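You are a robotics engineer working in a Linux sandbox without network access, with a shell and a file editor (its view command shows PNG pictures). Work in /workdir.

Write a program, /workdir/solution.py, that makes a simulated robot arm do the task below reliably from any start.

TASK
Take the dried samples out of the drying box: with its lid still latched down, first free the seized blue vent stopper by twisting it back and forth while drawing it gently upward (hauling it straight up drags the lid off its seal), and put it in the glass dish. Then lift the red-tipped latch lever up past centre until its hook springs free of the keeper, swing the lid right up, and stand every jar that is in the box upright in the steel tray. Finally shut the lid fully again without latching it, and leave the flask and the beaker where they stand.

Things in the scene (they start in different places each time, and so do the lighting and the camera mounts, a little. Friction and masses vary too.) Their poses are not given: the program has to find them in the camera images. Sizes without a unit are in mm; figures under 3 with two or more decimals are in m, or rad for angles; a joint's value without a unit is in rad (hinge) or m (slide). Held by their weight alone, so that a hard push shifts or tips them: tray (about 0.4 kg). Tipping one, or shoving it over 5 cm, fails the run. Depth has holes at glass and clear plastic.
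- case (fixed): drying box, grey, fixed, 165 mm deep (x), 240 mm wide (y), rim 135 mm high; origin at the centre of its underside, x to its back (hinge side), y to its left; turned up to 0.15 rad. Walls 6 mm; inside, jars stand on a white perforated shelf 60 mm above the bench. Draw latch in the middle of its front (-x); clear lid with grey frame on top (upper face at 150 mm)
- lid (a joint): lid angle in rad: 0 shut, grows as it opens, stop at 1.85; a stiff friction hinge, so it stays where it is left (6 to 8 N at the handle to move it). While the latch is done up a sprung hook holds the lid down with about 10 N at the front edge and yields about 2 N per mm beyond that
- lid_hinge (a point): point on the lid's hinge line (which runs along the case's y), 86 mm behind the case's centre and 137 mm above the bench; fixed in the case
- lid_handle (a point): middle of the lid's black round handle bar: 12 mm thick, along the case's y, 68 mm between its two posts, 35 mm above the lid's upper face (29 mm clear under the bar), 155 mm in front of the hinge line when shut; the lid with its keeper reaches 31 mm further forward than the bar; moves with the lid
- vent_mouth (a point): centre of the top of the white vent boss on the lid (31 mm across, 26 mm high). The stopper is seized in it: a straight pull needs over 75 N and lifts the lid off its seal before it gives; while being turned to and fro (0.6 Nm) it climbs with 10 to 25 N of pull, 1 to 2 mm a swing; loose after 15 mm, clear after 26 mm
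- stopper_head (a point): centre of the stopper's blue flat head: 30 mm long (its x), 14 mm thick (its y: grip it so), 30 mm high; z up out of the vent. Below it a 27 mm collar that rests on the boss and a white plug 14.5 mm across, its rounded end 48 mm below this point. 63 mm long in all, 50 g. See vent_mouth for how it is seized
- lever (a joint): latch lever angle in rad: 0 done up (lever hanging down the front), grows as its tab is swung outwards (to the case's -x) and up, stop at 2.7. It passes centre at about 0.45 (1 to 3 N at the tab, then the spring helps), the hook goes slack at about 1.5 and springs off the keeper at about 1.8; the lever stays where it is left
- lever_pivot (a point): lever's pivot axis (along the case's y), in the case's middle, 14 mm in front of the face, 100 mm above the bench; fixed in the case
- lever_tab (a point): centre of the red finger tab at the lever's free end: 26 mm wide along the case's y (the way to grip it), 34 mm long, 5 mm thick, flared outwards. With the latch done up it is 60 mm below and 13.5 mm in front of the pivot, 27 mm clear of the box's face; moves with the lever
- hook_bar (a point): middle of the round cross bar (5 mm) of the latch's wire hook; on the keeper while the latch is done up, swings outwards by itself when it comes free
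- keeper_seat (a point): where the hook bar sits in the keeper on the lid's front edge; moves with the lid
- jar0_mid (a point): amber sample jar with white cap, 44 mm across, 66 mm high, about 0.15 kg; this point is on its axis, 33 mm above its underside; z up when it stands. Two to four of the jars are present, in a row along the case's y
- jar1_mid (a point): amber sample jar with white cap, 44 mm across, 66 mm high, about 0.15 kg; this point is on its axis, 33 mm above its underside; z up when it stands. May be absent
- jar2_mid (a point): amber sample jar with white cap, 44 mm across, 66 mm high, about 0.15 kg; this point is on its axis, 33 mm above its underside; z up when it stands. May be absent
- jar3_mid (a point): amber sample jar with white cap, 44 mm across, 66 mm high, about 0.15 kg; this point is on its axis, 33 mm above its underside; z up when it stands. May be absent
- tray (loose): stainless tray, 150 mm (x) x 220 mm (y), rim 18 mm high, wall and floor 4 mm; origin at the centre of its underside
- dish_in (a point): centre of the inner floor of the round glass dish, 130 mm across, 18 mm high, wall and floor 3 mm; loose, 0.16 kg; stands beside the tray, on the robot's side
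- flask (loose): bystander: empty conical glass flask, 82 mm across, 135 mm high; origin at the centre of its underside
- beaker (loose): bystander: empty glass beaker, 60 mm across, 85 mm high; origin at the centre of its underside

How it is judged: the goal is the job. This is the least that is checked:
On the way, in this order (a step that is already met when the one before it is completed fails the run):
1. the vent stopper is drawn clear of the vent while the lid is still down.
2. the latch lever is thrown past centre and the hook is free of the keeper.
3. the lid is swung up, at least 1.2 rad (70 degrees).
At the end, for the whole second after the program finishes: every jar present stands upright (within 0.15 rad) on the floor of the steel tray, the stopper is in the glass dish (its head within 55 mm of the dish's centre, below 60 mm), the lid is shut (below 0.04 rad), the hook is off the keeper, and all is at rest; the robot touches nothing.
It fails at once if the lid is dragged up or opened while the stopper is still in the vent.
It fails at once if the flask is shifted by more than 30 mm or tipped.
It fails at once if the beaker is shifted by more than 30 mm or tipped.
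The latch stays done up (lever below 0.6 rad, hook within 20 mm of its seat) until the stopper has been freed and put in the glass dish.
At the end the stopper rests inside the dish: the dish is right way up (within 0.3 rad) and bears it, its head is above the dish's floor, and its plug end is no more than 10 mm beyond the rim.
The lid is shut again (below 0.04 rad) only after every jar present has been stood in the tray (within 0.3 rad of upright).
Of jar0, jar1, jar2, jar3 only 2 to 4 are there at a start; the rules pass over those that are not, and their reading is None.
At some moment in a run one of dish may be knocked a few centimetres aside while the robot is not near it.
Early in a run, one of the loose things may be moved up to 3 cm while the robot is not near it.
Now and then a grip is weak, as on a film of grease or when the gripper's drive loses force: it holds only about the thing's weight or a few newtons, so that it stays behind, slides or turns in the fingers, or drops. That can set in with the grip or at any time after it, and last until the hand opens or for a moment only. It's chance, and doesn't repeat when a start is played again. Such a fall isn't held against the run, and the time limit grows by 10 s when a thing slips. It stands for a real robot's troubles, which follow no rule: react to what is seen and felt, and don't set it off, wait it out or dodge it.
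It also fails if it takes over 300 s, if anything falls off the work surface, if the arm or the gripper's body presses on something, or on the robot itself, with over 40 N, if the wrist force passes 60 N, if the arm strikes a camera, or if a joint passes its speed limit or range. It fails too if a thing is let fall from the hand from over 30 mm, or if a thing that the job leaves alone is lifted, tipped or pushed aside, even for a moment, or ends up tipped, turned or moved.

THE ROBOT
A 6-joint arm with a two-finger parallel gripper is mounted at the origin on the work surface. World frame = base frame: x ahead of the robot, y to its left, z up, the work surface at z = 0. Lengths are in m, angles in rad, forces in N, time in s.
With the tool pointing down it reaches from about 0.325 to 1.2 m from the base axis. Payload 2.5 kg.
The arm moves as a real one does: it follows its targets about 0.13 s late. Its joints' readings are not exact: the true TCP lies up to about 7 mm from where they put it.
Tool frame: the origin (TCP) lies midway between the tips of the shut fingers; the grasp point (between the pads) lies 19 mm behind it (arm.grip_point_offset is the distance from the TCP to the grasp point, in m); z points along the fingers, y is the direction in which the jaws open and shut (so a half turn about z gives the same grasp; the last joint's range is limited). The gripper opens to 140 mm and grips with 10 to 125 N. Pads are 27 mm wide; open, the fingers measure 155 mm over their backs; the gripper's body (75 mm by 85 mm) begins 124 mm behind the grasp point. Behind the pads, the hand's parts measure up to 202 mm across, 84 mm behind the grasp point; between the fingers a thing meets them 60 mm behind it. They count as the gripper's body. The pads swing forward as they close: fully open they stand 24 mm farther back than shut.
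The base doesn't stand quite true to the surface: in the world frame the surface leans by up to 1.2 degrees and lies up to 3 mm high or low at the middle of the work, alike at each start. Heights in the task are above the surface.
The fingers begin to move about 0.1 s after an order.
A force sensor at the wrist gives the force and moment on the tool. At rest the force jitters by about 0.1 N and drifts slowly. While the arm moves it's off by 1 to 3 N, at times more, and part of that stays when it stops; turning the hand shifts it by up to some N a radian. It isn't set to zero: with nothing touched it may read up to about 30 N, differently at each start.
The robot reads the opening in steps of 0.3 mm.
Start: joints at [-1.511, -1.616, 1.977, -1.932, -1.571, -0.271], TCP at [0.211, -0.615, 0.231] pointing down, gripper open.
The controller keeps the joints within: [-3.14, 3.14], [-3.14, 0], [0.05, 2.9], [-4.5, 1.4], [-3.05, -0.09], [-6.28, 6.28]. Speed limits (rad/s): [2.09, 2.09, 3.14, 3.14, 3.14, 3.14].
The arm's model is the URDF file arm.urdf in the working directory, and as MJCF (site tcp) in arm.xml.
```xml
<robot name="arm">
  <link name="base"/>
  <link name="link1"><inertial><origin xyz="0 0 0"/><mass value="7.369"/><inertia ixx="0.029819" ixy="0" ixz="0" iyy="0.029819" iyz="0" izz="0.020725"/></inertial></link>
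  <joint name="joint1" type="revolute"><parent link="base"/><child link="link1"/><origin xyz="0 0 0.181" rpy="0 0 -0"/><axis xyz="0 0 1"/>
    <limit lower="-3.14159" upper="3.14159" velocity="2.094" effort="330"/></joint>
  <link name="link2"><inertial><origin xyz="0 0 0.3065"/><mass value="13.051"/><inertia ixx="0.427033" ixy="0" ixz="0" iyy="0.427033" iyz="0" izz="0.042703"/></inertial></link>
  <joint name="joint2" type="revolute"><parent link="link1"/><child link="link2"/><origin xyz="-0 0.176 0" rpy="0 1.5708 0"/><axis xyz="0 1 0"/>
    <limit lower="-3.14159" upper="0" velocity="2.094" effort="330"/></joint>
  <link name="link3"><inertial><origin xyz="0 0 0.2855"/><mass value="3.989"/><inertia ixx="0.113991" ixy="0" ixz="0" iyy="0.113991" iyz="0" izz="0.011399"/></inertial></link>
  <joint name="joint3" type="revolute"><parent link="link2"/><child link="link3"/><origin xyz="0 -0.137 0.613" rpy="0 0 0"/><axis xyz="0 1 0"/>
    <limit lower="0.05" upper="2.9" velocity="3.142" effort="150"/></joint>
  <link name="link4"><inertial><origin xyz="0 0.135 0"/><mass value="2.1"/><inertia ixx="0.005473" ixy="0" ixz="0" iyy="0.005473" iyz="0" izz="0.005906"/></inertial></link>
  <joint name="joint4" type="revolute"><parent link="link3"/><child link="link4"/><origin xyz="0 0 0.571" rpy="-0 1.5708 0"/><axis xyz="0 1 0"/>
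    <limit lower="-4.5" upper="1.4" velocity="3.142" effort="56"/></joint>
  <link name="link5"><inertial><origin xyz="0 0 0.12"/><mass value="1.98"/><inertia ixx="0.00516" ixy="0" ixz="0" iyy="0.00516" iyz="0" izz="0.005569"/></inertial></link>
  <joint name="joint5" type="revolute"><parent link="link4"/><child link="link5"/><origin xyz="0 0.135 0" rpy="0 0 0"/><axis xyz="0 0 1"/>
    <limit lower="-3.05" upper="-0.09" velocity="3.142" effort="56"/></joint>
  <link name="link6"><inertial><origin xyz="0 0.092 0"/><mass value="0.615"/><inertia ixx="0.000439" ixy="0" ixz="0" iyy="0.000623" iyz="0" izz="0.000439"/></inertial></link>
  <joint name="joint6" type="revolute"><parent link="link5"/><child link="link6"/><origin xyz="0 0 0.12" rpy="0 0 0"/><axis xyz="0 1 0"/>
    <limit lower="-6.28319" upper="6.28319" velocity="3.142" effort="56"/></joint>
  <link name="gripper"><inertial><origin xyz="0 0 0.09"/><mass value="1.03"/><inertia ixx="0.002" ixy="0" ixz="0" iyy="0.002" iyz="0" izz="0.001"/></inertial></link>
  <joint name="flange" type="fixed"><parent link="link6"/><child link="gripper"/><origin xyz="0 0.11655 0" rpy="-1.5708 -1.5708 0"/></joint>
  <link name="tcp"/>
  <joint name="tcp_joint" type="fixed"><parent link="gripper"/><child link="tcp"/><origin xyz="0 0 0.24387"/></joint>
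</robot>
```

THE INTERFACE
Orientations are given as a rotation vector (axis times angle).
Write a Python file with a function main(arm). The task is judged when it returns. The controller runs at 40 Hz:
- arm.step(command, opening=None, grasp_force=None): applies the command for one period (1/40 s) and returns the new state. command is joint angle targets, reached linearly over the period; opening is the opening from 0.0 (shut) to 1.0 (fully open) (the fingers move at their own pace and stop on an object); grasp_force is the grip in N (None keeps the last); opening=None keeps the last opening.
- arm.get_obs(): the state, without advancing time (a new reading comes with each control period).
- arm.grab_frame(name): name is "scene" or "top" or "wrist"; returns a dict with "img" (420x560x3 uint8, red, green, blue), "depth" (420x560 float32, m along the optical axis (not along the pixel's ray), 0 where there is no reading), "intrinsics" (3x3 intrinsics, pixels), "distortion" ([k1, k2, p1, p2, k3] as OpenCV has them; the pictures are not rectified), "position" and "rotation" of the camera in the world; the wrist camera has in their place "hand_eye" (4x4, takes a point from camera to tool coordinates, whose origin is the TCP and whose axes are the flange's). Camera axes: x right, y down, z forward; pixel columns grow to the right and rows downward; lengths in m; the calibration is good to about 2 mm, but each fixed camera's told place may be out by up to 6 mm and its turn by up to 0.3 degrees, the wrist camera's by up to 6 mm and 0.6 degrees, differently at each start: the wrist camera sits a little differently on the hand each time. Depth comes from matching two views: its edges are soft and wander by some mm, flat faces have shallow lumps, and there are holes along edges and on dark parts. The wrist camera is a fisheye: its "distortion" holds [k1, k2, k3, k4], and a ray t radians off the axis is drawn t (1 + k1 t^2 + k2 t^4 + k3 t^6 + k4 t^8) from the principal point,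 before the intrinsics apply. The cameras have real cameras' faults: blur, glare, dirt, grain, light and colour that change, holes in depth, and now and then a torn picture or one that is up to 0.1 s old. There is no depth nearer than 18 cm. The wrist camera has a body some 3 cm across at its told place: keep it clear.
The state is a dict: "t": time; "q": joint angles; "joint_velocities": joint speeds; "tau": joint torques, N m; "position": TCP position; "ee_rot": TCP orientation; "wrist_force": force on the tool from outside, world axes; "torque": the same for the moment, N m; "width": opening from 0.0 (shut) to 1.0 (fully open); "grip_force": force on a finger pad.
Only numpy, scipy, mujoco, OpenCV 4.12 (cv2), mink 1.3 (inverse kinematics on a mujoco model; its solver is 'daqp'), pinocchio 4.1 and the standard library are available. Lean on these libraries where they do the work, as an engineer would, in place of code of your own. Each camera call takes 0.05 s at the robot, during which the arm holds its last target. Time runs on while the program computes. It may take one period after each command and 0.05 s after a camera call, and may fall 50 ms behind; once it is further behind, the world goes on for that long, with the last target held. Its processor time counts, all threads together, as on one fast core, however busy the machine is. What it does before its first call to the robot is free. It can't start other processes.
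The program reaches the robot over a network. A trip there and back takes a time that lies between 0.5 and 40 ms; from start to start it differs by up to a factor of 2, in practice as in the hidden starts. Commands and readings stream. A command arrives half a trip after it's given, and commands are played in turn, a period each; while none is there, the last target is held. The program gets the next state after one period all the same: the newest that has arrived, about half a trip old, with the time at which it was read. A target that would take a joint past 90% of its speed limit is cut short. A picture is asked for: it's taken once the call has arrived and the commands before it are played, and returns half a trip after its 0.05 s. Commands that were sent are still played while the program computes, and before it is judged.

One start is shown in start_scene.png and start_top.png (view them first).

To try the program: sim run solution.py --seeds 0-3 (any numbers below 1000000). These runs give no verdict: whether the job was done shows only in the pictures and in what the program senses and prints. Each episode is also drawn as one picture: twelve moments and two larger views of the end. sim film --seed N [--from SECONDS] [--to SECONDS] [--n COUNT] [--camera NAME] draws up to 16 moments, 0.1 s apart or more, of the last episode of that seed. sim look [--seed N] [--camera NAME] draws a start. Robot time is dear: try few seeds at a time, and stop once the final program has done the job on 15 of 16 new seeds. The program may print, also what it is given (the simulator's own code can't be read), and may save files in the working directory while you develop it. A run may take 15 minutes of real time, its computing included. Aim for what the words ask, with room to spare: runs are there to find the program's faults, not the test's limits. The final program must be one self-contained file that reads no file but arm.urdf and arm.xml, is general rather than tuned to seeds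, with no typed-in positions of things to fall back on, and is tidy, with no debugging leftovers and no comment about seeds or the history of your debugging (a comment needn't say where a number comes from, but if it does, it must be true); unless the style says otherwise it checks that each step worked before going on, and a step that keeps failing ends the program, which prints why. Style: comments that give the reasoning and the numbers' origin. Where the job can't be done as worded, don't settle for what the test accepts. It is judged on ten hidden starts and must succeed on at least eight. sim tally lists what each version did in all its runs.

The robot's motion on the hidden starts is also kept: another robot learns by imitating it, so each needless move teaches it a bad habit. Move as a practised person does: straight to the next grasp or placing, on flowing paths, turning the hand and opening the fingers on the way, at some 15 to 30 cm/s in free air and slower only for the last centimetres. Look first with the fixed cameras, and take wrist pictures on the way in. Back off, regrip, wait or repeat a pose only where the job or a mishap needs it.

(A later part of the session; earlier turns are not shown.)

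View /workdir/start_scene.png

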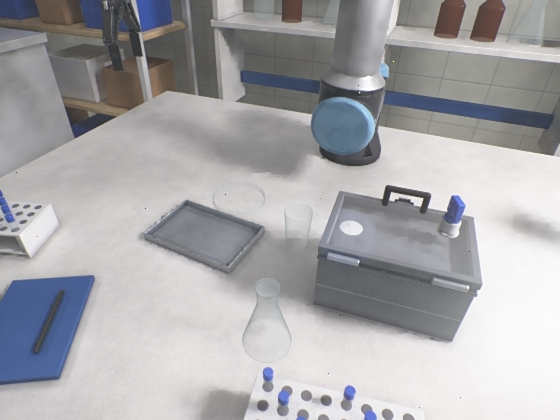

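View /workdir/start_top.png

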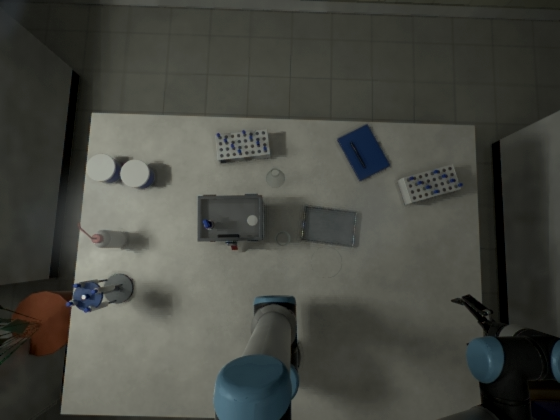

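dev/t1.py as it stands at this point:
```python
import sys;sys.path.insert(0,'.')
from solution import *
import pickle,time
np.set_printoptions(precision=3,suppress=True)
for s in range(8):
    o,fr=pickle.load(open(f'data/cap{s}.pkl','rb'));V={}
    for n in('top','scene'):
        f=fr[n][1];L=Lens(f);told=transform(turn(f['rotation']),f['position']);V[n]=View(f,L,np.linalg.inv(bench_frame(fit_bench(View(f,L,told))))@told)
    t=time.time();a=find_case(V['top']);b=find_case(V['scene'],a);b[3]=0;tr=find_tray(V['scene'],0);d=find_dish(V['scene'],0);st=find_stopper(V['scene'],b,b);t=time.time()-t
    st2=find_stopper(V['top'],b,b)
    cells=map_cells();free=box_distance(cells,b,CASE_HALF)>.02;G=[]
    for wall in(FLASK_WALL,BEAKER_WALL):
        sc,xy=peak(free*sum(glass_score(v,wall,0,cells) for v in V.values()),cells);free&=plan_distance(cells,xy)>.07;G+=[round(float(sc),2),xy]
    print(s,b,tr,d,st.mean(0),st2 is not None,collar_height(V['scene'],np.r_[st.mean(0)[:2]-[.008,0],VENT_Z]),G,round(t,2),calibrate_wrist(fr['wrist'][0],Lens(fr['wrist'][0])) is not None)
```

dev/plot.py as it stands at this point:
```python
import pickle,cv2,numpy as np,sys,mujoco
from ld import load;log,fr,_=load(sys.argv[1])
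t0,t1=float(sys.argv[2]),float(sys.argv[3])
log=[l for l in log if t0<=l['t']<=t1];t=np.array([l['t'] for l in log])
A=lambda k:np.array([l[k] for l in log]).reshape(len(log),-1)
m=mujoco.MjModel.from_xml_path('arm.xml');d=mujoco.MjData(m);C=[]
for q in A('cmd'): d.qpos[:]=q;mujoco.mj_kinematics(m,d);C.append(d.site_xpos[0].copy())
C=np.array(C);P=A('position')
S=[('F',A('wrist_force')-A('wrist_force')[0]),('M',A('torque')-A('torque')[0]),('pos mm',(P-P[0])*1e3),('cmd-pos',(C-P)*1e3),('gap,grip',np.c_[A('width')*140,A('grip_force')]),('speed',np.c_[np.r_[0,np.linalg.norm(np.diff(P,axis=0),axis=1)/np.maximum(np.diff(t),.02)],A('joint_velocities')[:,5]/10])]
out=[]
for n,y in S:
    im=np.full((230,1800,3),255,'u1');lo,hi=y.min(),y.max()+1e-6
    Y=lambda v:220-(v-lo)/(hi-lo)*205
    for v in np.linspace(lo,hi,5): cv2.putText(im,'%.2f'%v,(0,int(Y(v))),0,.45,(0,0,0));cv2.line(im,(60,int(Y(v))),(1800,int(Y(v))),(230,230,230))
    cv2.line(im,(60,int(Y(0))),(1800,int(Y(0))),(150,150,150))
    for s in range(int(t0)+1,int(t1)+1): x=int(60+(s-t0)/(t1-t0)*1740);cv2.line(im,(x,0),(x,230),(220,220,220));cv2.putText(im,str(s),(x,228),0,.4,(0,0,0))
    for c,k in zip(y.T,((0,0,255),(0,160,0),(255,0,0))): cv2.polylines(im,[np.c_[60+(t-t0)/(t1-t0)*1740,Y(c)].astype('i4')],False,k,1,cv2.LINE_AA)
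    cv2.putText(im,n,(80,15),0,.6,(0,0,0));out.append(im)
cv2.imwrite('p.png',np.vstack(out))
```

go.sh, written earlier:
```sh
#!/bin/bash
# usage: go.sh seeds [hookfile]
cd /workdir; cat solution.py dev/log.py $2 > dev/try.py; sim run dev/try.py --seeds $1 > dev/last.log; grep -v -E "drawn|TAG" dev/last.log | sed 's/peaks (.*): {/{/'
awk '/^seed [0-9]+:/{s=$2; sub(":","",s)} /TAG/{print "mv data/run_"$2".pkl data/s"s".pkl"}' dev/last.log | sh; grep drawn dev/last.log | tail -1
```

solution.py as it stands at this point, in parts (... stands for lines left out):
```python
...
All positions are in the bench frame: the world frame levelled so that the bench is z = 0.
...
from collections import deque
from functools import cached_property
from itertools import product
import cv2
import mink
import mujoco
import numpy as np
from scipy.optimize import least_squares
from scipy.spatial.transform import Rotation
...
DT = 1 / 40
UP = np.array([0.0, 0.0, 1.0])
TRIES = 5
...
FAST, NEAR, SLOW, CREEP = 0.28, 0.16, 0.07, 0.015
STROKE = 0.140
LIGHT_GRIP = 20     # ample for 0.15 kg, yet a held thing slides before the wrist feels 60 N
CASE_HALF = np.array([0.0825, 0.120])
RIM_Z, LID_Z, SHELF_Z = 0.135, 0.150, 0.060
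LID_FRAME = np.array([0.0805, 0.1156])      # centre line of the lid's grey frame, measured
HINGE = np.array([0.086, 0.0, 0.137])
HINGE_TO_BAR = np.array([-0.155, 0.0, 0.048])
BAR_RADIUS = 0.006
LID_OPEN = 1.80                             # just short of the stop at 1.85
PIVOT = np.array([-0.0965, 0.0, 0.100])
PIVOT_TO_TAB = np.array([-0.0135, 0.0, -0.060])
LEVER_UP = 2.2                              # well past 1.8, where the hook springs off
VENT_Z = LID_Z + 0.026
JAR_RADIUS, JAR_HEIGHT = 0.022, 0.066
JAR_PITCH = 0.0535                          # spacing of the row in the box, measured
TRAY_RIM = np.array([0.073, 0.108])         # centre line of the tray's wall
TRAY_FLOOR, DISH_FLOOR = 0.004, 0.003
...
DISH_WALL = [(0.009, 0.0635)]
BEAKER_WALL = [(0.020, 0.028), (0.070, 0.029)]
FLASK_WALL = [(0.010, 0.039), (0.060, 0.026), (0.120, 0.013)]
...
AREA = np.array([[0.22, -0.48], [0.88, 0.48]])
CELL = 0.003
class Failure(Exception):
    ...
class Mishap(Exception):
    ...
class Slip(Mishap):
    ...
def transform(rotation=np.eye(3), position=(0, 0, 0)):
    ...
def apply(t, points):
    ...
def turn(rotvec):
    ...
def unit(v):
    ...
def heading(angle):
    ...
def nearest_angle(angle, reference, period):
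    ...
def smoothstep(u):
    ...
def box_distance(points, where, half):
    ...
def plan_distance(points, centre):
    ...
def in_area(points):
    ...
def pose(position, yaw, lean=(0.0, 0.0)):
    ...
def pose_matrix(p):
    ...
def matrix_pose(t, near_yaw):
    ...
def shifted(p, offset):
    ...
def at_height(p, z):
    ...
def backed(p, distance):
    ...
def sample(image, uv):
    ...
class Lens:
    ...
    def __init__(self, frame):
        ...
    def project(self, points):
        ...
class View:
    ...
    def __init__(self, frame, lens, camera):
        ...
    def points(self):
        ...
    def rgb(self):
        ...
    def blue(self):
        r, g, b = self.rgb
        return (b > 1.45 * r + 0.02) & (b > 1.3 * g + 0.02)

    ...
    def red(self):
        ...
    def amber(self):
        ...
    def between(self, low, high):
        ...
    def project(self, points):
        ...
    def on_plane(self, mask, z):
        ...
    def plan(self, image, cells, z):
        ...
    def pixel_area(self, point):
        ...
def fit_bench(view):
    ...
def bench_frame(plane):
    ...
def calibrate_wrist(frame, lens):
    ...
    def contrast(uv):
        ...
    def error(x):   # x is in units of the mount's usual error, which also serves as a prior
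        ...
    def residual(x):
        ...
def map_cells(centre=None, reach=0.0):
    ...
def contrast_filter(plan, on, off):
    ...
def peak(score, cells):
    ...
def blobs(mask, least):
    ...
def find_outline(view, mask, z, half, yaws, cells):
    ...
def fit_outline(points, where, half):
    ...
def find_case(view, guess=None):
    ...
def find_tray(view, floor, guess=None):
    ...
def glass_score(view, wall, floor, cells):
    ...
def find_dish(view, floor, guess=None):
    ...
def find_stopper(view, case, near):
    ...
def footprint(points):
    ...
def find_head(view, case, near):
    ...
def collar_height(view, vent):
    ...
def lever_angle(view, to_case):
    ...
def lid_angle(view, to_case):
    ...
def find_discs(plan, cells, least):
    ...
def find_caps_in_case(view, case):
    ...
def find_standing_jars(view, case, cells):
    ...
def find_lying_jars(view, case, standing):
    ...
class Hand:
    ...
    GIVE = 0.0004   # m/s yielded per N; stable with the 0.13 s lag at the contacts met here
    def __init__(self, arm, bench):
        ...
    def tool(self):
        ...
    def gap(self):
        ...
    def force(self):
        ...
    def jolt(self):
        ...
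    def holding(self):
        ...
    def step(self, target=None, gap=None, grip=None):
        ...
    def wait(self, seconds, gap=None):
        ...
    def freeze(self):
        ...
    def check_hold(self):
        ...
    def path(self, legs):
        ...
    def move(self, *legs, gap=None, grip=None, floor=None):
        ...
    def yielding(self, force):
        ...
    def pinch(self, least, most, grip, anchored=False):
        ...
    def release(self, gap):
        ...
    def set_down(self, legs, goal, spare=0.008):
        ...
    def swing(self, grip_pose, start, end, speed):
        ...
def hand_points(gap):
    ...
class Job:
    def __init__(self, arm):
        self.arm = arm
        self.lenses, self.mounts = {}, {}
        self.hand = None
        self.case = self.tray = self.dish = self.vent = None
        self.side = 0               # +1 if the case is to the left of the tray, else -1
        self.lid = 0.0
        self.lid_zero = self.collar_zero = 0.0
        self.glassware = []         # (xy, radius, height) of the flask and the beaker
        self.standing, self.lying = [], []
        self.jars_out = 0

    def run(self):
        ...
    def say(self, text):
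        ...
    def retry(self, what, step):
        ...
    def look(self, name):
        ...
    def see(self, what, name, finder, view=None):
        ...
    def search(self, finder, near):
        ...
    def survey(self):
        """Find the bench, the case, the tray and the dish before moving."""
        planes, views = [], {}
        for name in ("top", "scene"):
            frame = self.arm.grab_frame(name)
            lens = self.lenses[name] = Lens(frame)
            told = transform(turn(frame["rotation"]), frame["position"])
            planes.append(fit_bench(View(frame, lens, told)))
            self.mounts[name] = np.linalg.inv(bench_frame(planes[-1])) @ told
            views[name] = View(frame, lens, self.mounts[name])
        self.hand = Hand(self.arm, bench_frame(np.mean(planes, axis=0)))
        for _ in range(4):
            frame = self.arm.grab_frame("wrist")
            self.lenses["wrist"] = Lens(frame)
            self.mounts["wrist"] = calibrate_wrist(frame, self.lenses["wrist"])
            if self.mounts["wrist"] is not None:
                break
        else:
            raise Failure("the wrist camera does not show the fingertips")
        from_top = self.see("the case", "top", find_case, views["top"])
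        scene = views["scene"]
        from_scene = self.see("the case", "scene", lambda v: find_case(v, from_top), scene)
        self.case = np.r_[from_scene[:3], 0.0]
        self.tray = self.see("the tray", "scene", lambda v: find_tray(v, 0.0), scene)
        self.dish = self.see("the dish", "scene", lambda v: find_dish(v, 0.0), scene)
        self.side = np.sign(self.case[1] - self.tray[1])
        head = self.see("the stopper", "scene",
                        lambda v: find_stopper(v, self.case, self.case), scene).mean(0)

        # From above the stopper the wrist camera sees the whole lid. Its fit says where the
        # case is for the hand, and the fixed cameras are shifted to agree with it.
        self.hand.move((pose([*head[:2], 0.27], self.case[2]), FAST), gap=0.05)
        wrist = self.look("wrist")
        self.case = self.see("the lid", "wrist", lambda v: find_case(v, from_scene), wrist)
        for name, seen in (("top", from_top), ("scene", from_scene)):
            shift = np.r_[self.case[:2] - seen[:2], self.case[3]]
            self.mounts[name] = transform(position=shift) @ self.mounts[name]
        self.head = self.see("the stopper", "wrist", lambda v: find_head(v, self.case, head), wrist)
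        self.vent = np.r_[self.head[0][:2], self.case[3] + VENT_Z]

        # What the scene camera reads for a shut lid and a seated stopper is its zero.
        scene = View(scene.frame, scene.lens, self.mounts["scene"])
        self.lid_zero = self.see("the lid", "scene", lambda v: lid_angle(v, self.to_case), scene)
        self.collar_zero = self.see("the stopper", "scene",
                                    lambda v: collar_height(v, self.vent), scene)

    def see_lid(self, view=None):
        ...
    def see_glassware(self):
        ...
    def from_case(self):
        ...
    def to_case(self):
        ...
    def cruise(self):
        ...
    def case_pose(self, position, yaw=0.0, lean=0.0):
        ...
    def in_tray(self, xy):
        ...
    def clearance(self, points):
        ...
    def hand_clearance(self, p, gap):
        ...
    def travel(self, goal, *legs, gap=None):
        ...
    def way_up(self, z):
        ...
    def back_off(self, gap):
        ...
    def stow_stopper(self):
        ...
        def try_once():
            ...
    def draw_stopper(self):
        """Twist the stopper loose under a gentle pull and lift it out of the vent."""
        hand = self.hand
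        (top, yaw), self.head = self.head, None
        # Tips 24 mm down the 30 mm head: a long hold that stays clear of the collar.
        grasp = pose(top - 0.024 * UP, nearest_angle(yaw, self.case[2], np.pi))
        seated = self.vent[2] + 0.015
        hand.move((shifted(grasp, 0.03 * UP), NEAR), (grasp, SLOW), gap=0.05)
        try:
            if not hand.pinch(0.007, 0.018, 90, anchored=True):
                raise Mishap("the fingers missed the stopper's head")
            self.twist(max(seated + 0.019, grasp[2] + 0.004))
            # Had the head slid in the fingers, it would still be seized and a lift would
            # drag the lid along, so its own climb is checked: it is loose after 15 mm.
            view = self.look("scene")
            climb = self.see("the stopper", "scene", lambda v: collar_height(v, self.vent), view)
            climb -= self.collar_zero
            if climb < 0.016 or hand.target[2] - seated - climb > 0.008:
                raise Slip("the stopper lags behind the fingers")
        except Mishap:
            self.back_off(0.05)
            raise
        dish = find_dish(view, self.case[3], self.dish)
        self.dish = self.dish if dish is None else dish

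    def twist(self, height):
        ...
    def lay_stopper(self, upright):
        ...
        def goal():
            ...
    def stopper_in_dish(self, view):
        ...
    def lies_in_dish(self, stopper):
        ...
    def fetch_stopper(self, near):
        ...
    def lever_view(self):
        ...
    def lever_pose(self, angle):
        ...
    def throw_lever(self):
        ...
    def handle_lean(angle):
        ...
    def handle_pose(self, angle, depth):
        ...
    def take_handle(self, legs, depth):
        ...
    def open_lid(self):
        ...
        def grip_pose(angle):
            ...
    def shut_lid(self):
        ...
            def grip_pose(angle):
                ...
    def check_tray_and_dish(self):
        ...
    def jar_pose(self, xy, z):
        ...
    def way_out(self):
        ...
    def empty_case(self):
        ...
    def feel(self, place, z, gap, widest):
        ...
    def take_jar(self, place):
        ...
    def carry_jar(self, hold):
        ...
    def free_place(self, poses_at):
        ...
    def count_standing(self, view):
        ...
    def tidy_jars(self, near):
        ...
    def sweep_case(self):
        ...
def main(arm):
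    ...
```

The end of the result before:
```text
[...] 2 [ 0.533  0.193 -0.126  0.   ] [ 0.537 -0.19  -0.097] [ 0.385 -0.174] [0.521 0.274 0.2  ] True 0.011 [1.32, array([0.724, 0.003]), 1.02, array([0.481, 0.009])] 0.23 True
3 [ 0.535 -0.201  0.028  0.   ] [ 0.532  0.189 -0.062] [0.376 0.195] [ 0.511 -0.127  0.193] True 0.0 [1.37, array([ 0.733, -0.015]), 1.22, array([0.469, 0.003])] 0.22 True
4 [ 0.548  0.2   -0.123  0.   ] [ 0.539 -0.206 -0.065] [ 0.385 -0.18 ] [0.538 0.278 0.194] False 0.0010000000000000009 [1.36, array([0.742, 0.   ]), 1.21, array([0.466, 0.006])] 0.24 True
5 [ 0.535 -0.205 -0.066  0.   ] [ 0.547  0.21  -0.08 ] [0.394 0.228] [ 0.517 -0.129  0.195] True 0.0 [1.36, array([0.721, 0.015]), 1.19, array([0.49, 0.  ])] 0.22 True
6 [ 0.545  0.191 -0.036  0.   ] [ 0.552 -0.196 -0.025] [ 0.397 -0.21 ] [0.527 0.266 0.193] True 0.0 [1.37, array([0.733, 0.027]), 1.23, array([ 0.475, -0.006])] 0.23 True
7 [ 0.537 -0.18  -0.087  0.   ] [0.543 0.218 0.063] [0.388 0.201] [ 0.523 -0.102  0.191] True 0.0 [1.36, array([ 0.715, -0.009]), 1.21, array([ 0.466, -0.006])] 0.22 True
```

```bash
cd /workdir; cat >> dev/t1.py <<'E'
    v=V['scene'];vent=np.r_[st.mean(0)[:2]-[.008,0],VENT_Z];t=unit((v.eye-vent)*[1,1,0])
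    uv=v.project(vent+.0135*t+np.array([-.01,-.004,.004,.02])[:,None]*UP)
    print('   ',np.array([sample(c,uv) for c in v.rgb]).T.round(2).tolist().__repr__().replace('00000','')[:0],np.array([sample(c,uv) for c in v.rgb]).T.ravel())
E
python dev/t1.py | grep '^  '
```

```text
     [0.548 0.544 0.552 0.515 0.513 0.525 0.213 0.258 0.432 0.21  0.226 0.398]
     [0.961 0.991 0.942 0.954 0.99  0.991 0.254 0.374 0.69  0.289 0.402 0.732]
     [0.692 0.698 0.701 0.811 0.82  0.842 0.319 0.318 0.49  0.421 0.426 0.636]
     [0.969 0.986 0.972 0.956 0.985 1.016 0.254 0.35  0.659 0.347 0.483 0.896]
     [0.561 0.565 0.579 0.68  0.696 0.712 0.276 0.307 0.49  0.271 0.298 0.501]
     [1.062 1.072 1.086 1.057 1.059 1.122 0.251 0.364 0.715 0.308 0.456 0.836]
     [0.532 0.53  0.526 0.53  0.53  0.551 0.234 0.279 0.482 0.199 0.253 0.427]
     [0.851 0.851 0.86  0.835 0.84  0.889 0.282 0.383 0.726 0.395 0.483 0.807]
```

```bash
cd /workdir; python - <<'E'
s=open('solution.py').read()
s=s.replace("return (b > 1.45 * r + 0.02) & (b > 1.3 * g + 0.02)","return b > 1.27 * np.maximum(r, g) + 0.015")
s=s.replace("self.lid_zero = self.collar_zero = 0.0","self.lid_zero = 0.0")
s=s.replace("""        self.collar_zero = self.see("the stopper", "scene",
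                                    lambda v: collar_height(v, self.vent), scene)
""","").replace("for a shut lid and a seated stopper is its zero","for the shut lid is its zero").replace("            climb -= self.collar_zero\n","")
open('solution.py','w').write(s)
E
python dev/t1.py | grep -v '^  ' | cut -c70-; dev/go.sh 5-8
```

```text
] [0.539 0.265 0.194] True 0.0 [1.38, array([ 0.721, -0.003]), 1.21, array([0.475, 0.003])] 0.46 True
[ 0.511 -0.13   0.194] True 0.0 [1.25, array([ 0.748, -0.027]), 1.24, array([0.46 , 0.009])] 0.29 True
] [0.522 0.273 0.198] True 0.002 [1.32, array([0.724, 0.003]), 1.02, array([0.481, 0.009])] 0.26 True
[ 0.511 -0.127  0.193] True -0.001 [1.37, array([ 0.733, -0.015]), 1.22, array([0.469, 0.003])] 0.22 True
] [0.537 0.278 0.194] True 0.0010000000000000009 [1.36, array([0.742, 0.   ]), 1.21, array([0.466, 0.006])] 0.23 True
[ 0.517 -0.129  0.195] True 0.0 [1.36, array([0.721, 0.015]), 1.19, array([0.49, 0.  ])] 0.23 True
] [0.527 0.267 0.194] True 0.0 [1.37, array([0.733, 0.027]), 1.23, array([ 0.475, -0.006])] 0.23 True
.523 -0.102  0.191] True -0.001 [1.36, array([ 0.715, -0.009]), 1.21, array([ 0.466, -0.006])] 0.23 True
seed 5: ran (54.81 s, 0.51 s of it while the program computed)
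  {'wrist_N': 35.5, 'joint_speed': 0.6}
  printed:
    53.1 s: done: 2 jars in the tray, stopper in the dish, lid shut
seed 6: stopped at 53.32 s: the force at the wrist passed 60 N (53.32 s, 0.24 s of it while the program computed)
  {'wrist_N': 62.35, 'joint_speed': 0.57}
  printed:
    53.3 s: trying to shut the lid: the hand met something in its way
seed 7: stopped at 57.41 s: the force at the wrist passed 60 N (57.41 s, 0.28 s of it while the program computed)
  {'wrist_N': 70.55, 'joint_speed': 0.6}
seed 8: ran (57.73 s, 0.62 s of it while the program computed)
  {'wrist_N': 18.04, 'joint_speed': 0.57}
  printed:
    54.0 s: a jar slipped out of the fingers
    55.7 s: trying to shut the lid: the tray needed a closer look first
    55.7 s: trying to shut the lid: the tray needed a closer look first
    55.7 s: trying to shut the lid: the tray needed a closer look first
    55.7 s: trying to shut the lid: the tray needed a closer look first
    55.7 s: trying to shut the lid: the tray needed a closer look first
    Stopped: could not shut the lid in 5 tries
4 run
seed 8 drawn, picture: /workdir/pics/film_18_8.png
```

```bash
cd /workdir; ls data; python dev/plot.py 5 44 54; cp p.png p0.png; sim film --seed 7 --from 54 --to 57.5 --n 8;  sim film --seed 8 --from 52 --to 57 --n 12
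```

View /workdir/p0.png

View /workdir/pics/film_18_6.png

```text
cap0.pkl
cap1.pkl
cap2.pkl
cap3.pkl
cap4.pkl
cap5.pkl
cap6.pkl
cap7.pkl
ex1_0.pkl
ex1_1.pkl
ex2_0.pkl
ex2_1.pkl
ex3_4.pkl
s5.pkl
s8.pkl
picture: /workdir/pics/part_0_7.png
picture: /workdir/pics/part_1_8.png
```

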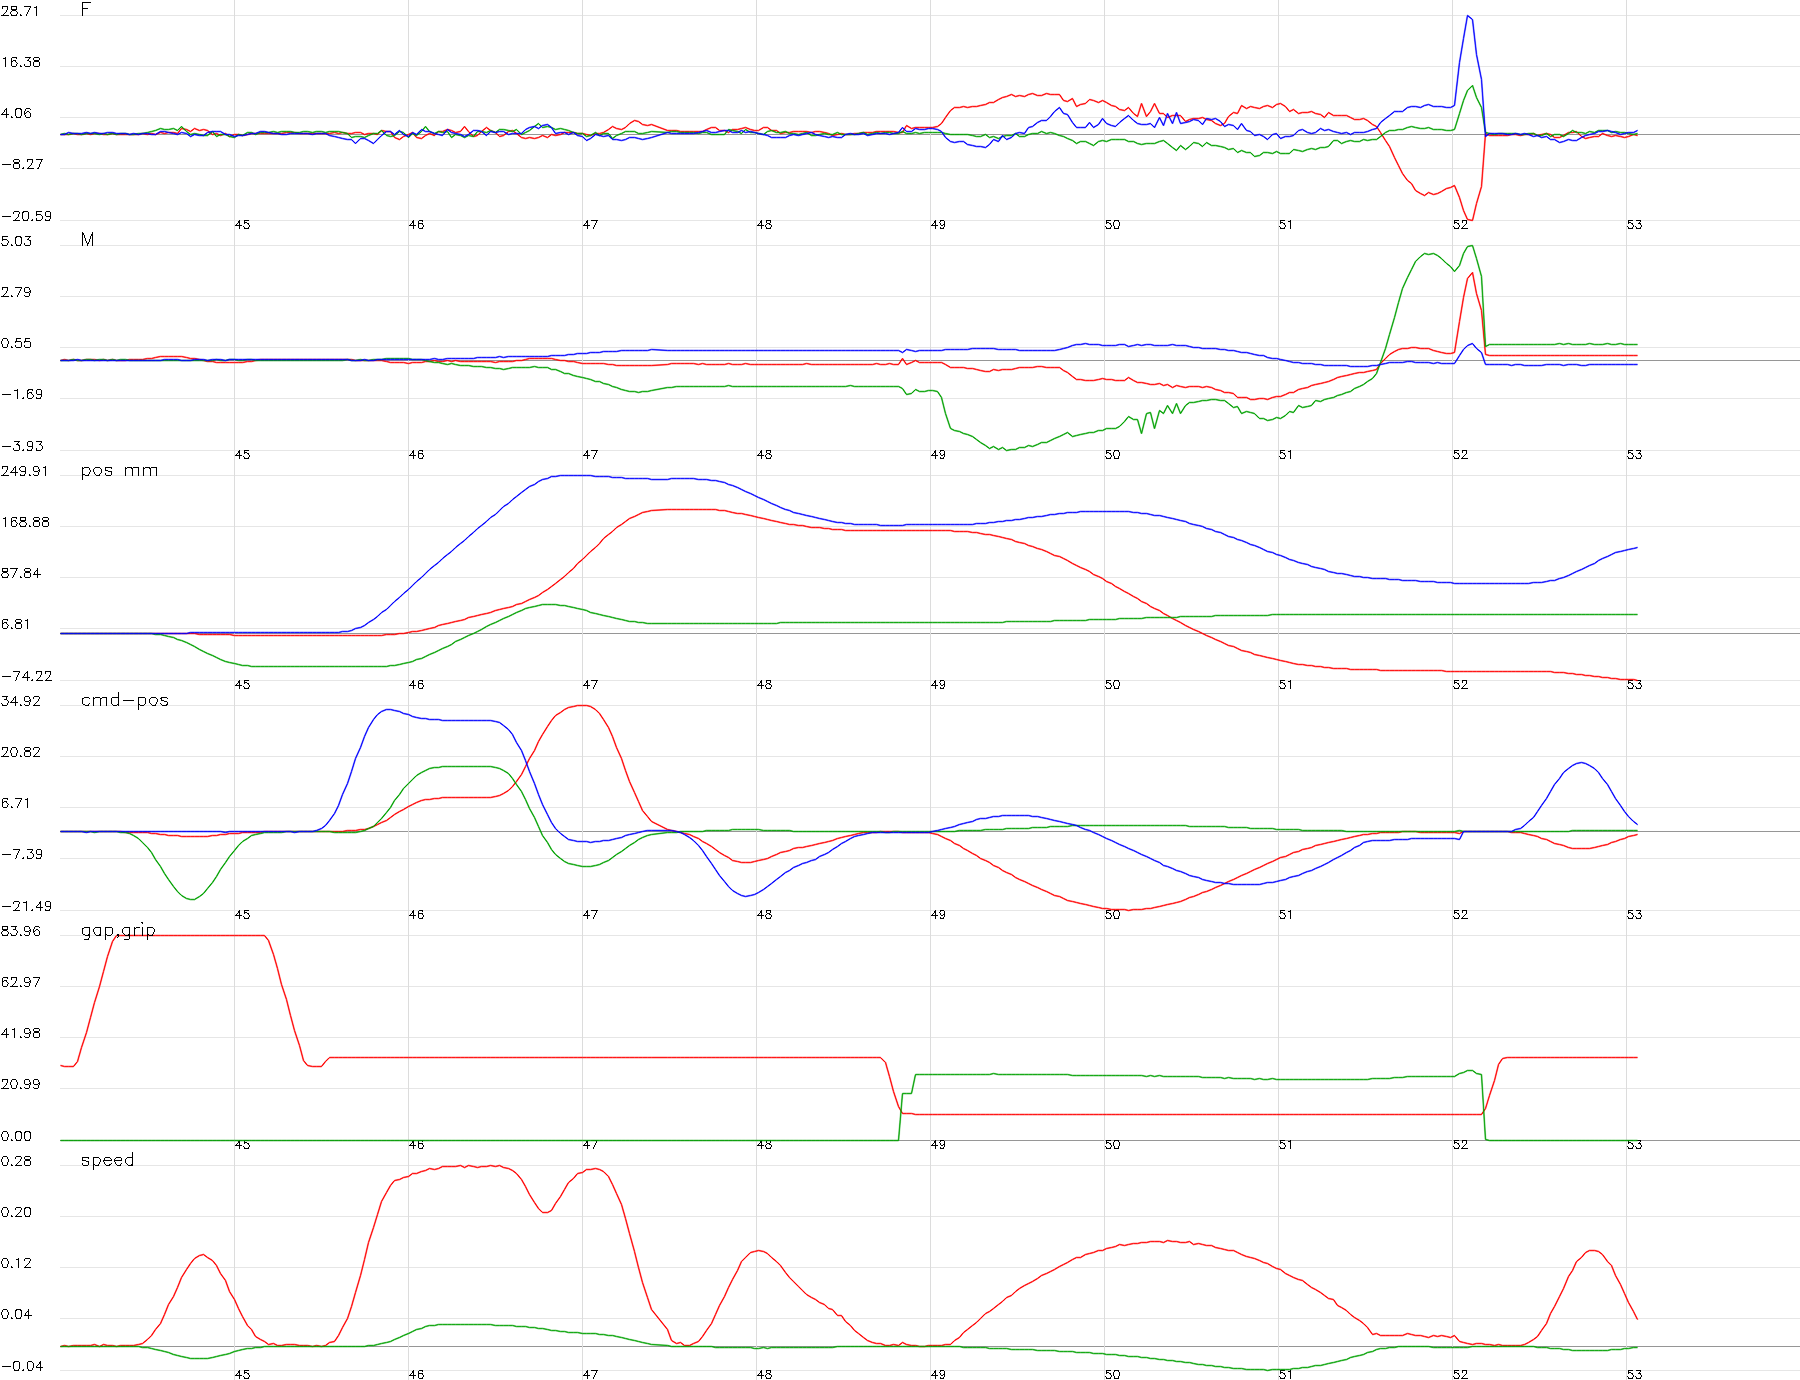

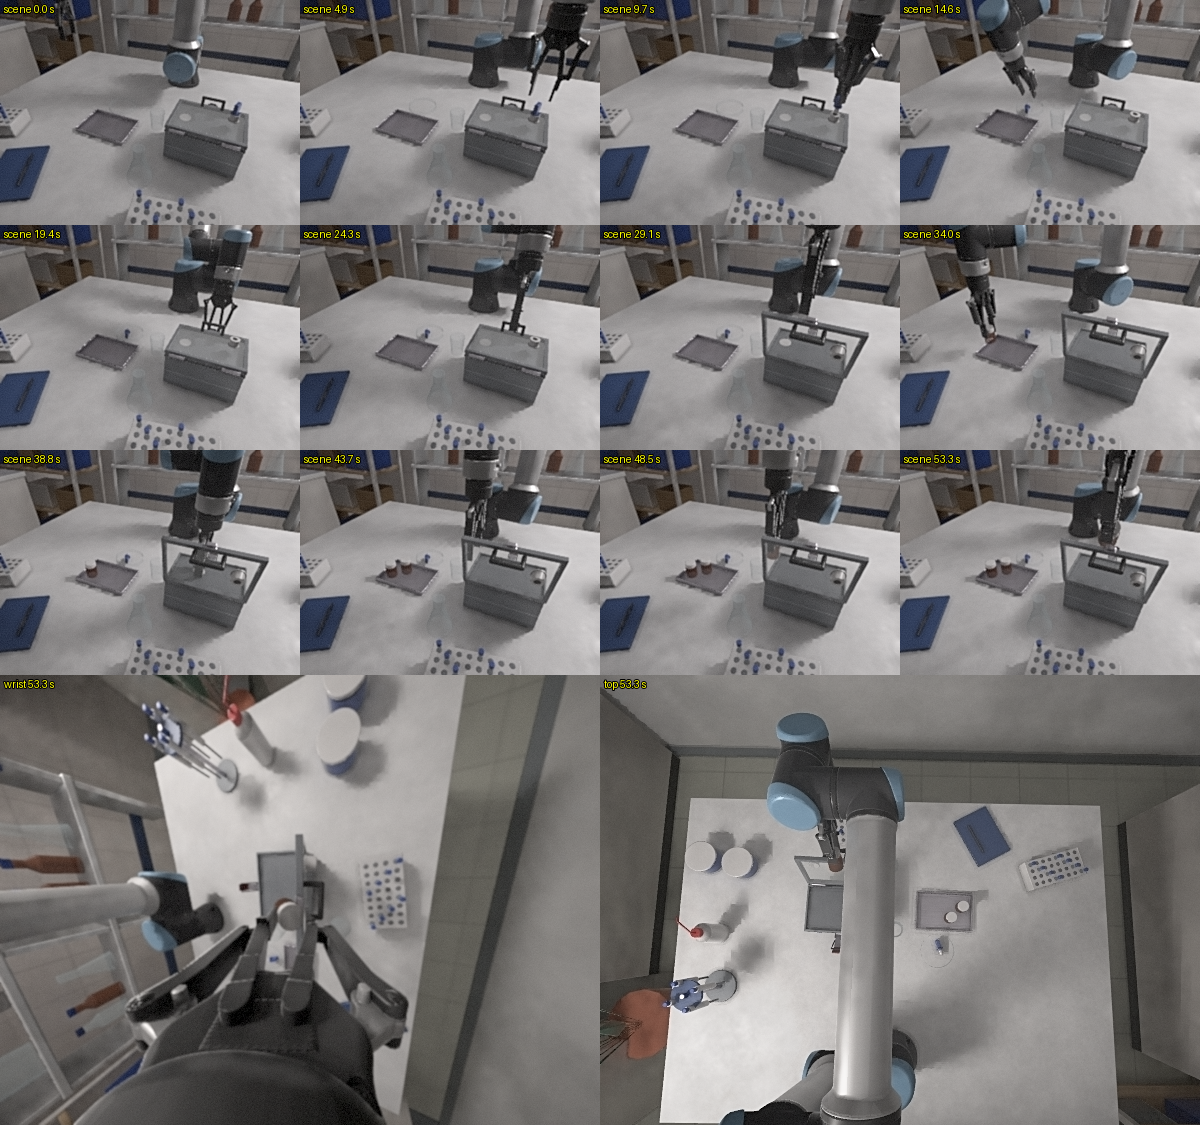

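View /workdir/pics/part_1_8.png

```bash
cd /workdir; python dev/plot.py 8 42 56; python -c "
import cv2,numpy as np
cv2.imwrite('m.png',cv2.imread('pics/part_0_7.png'))"
```

View /workdir/p.png

View /workdir/pics/part_0_7.png

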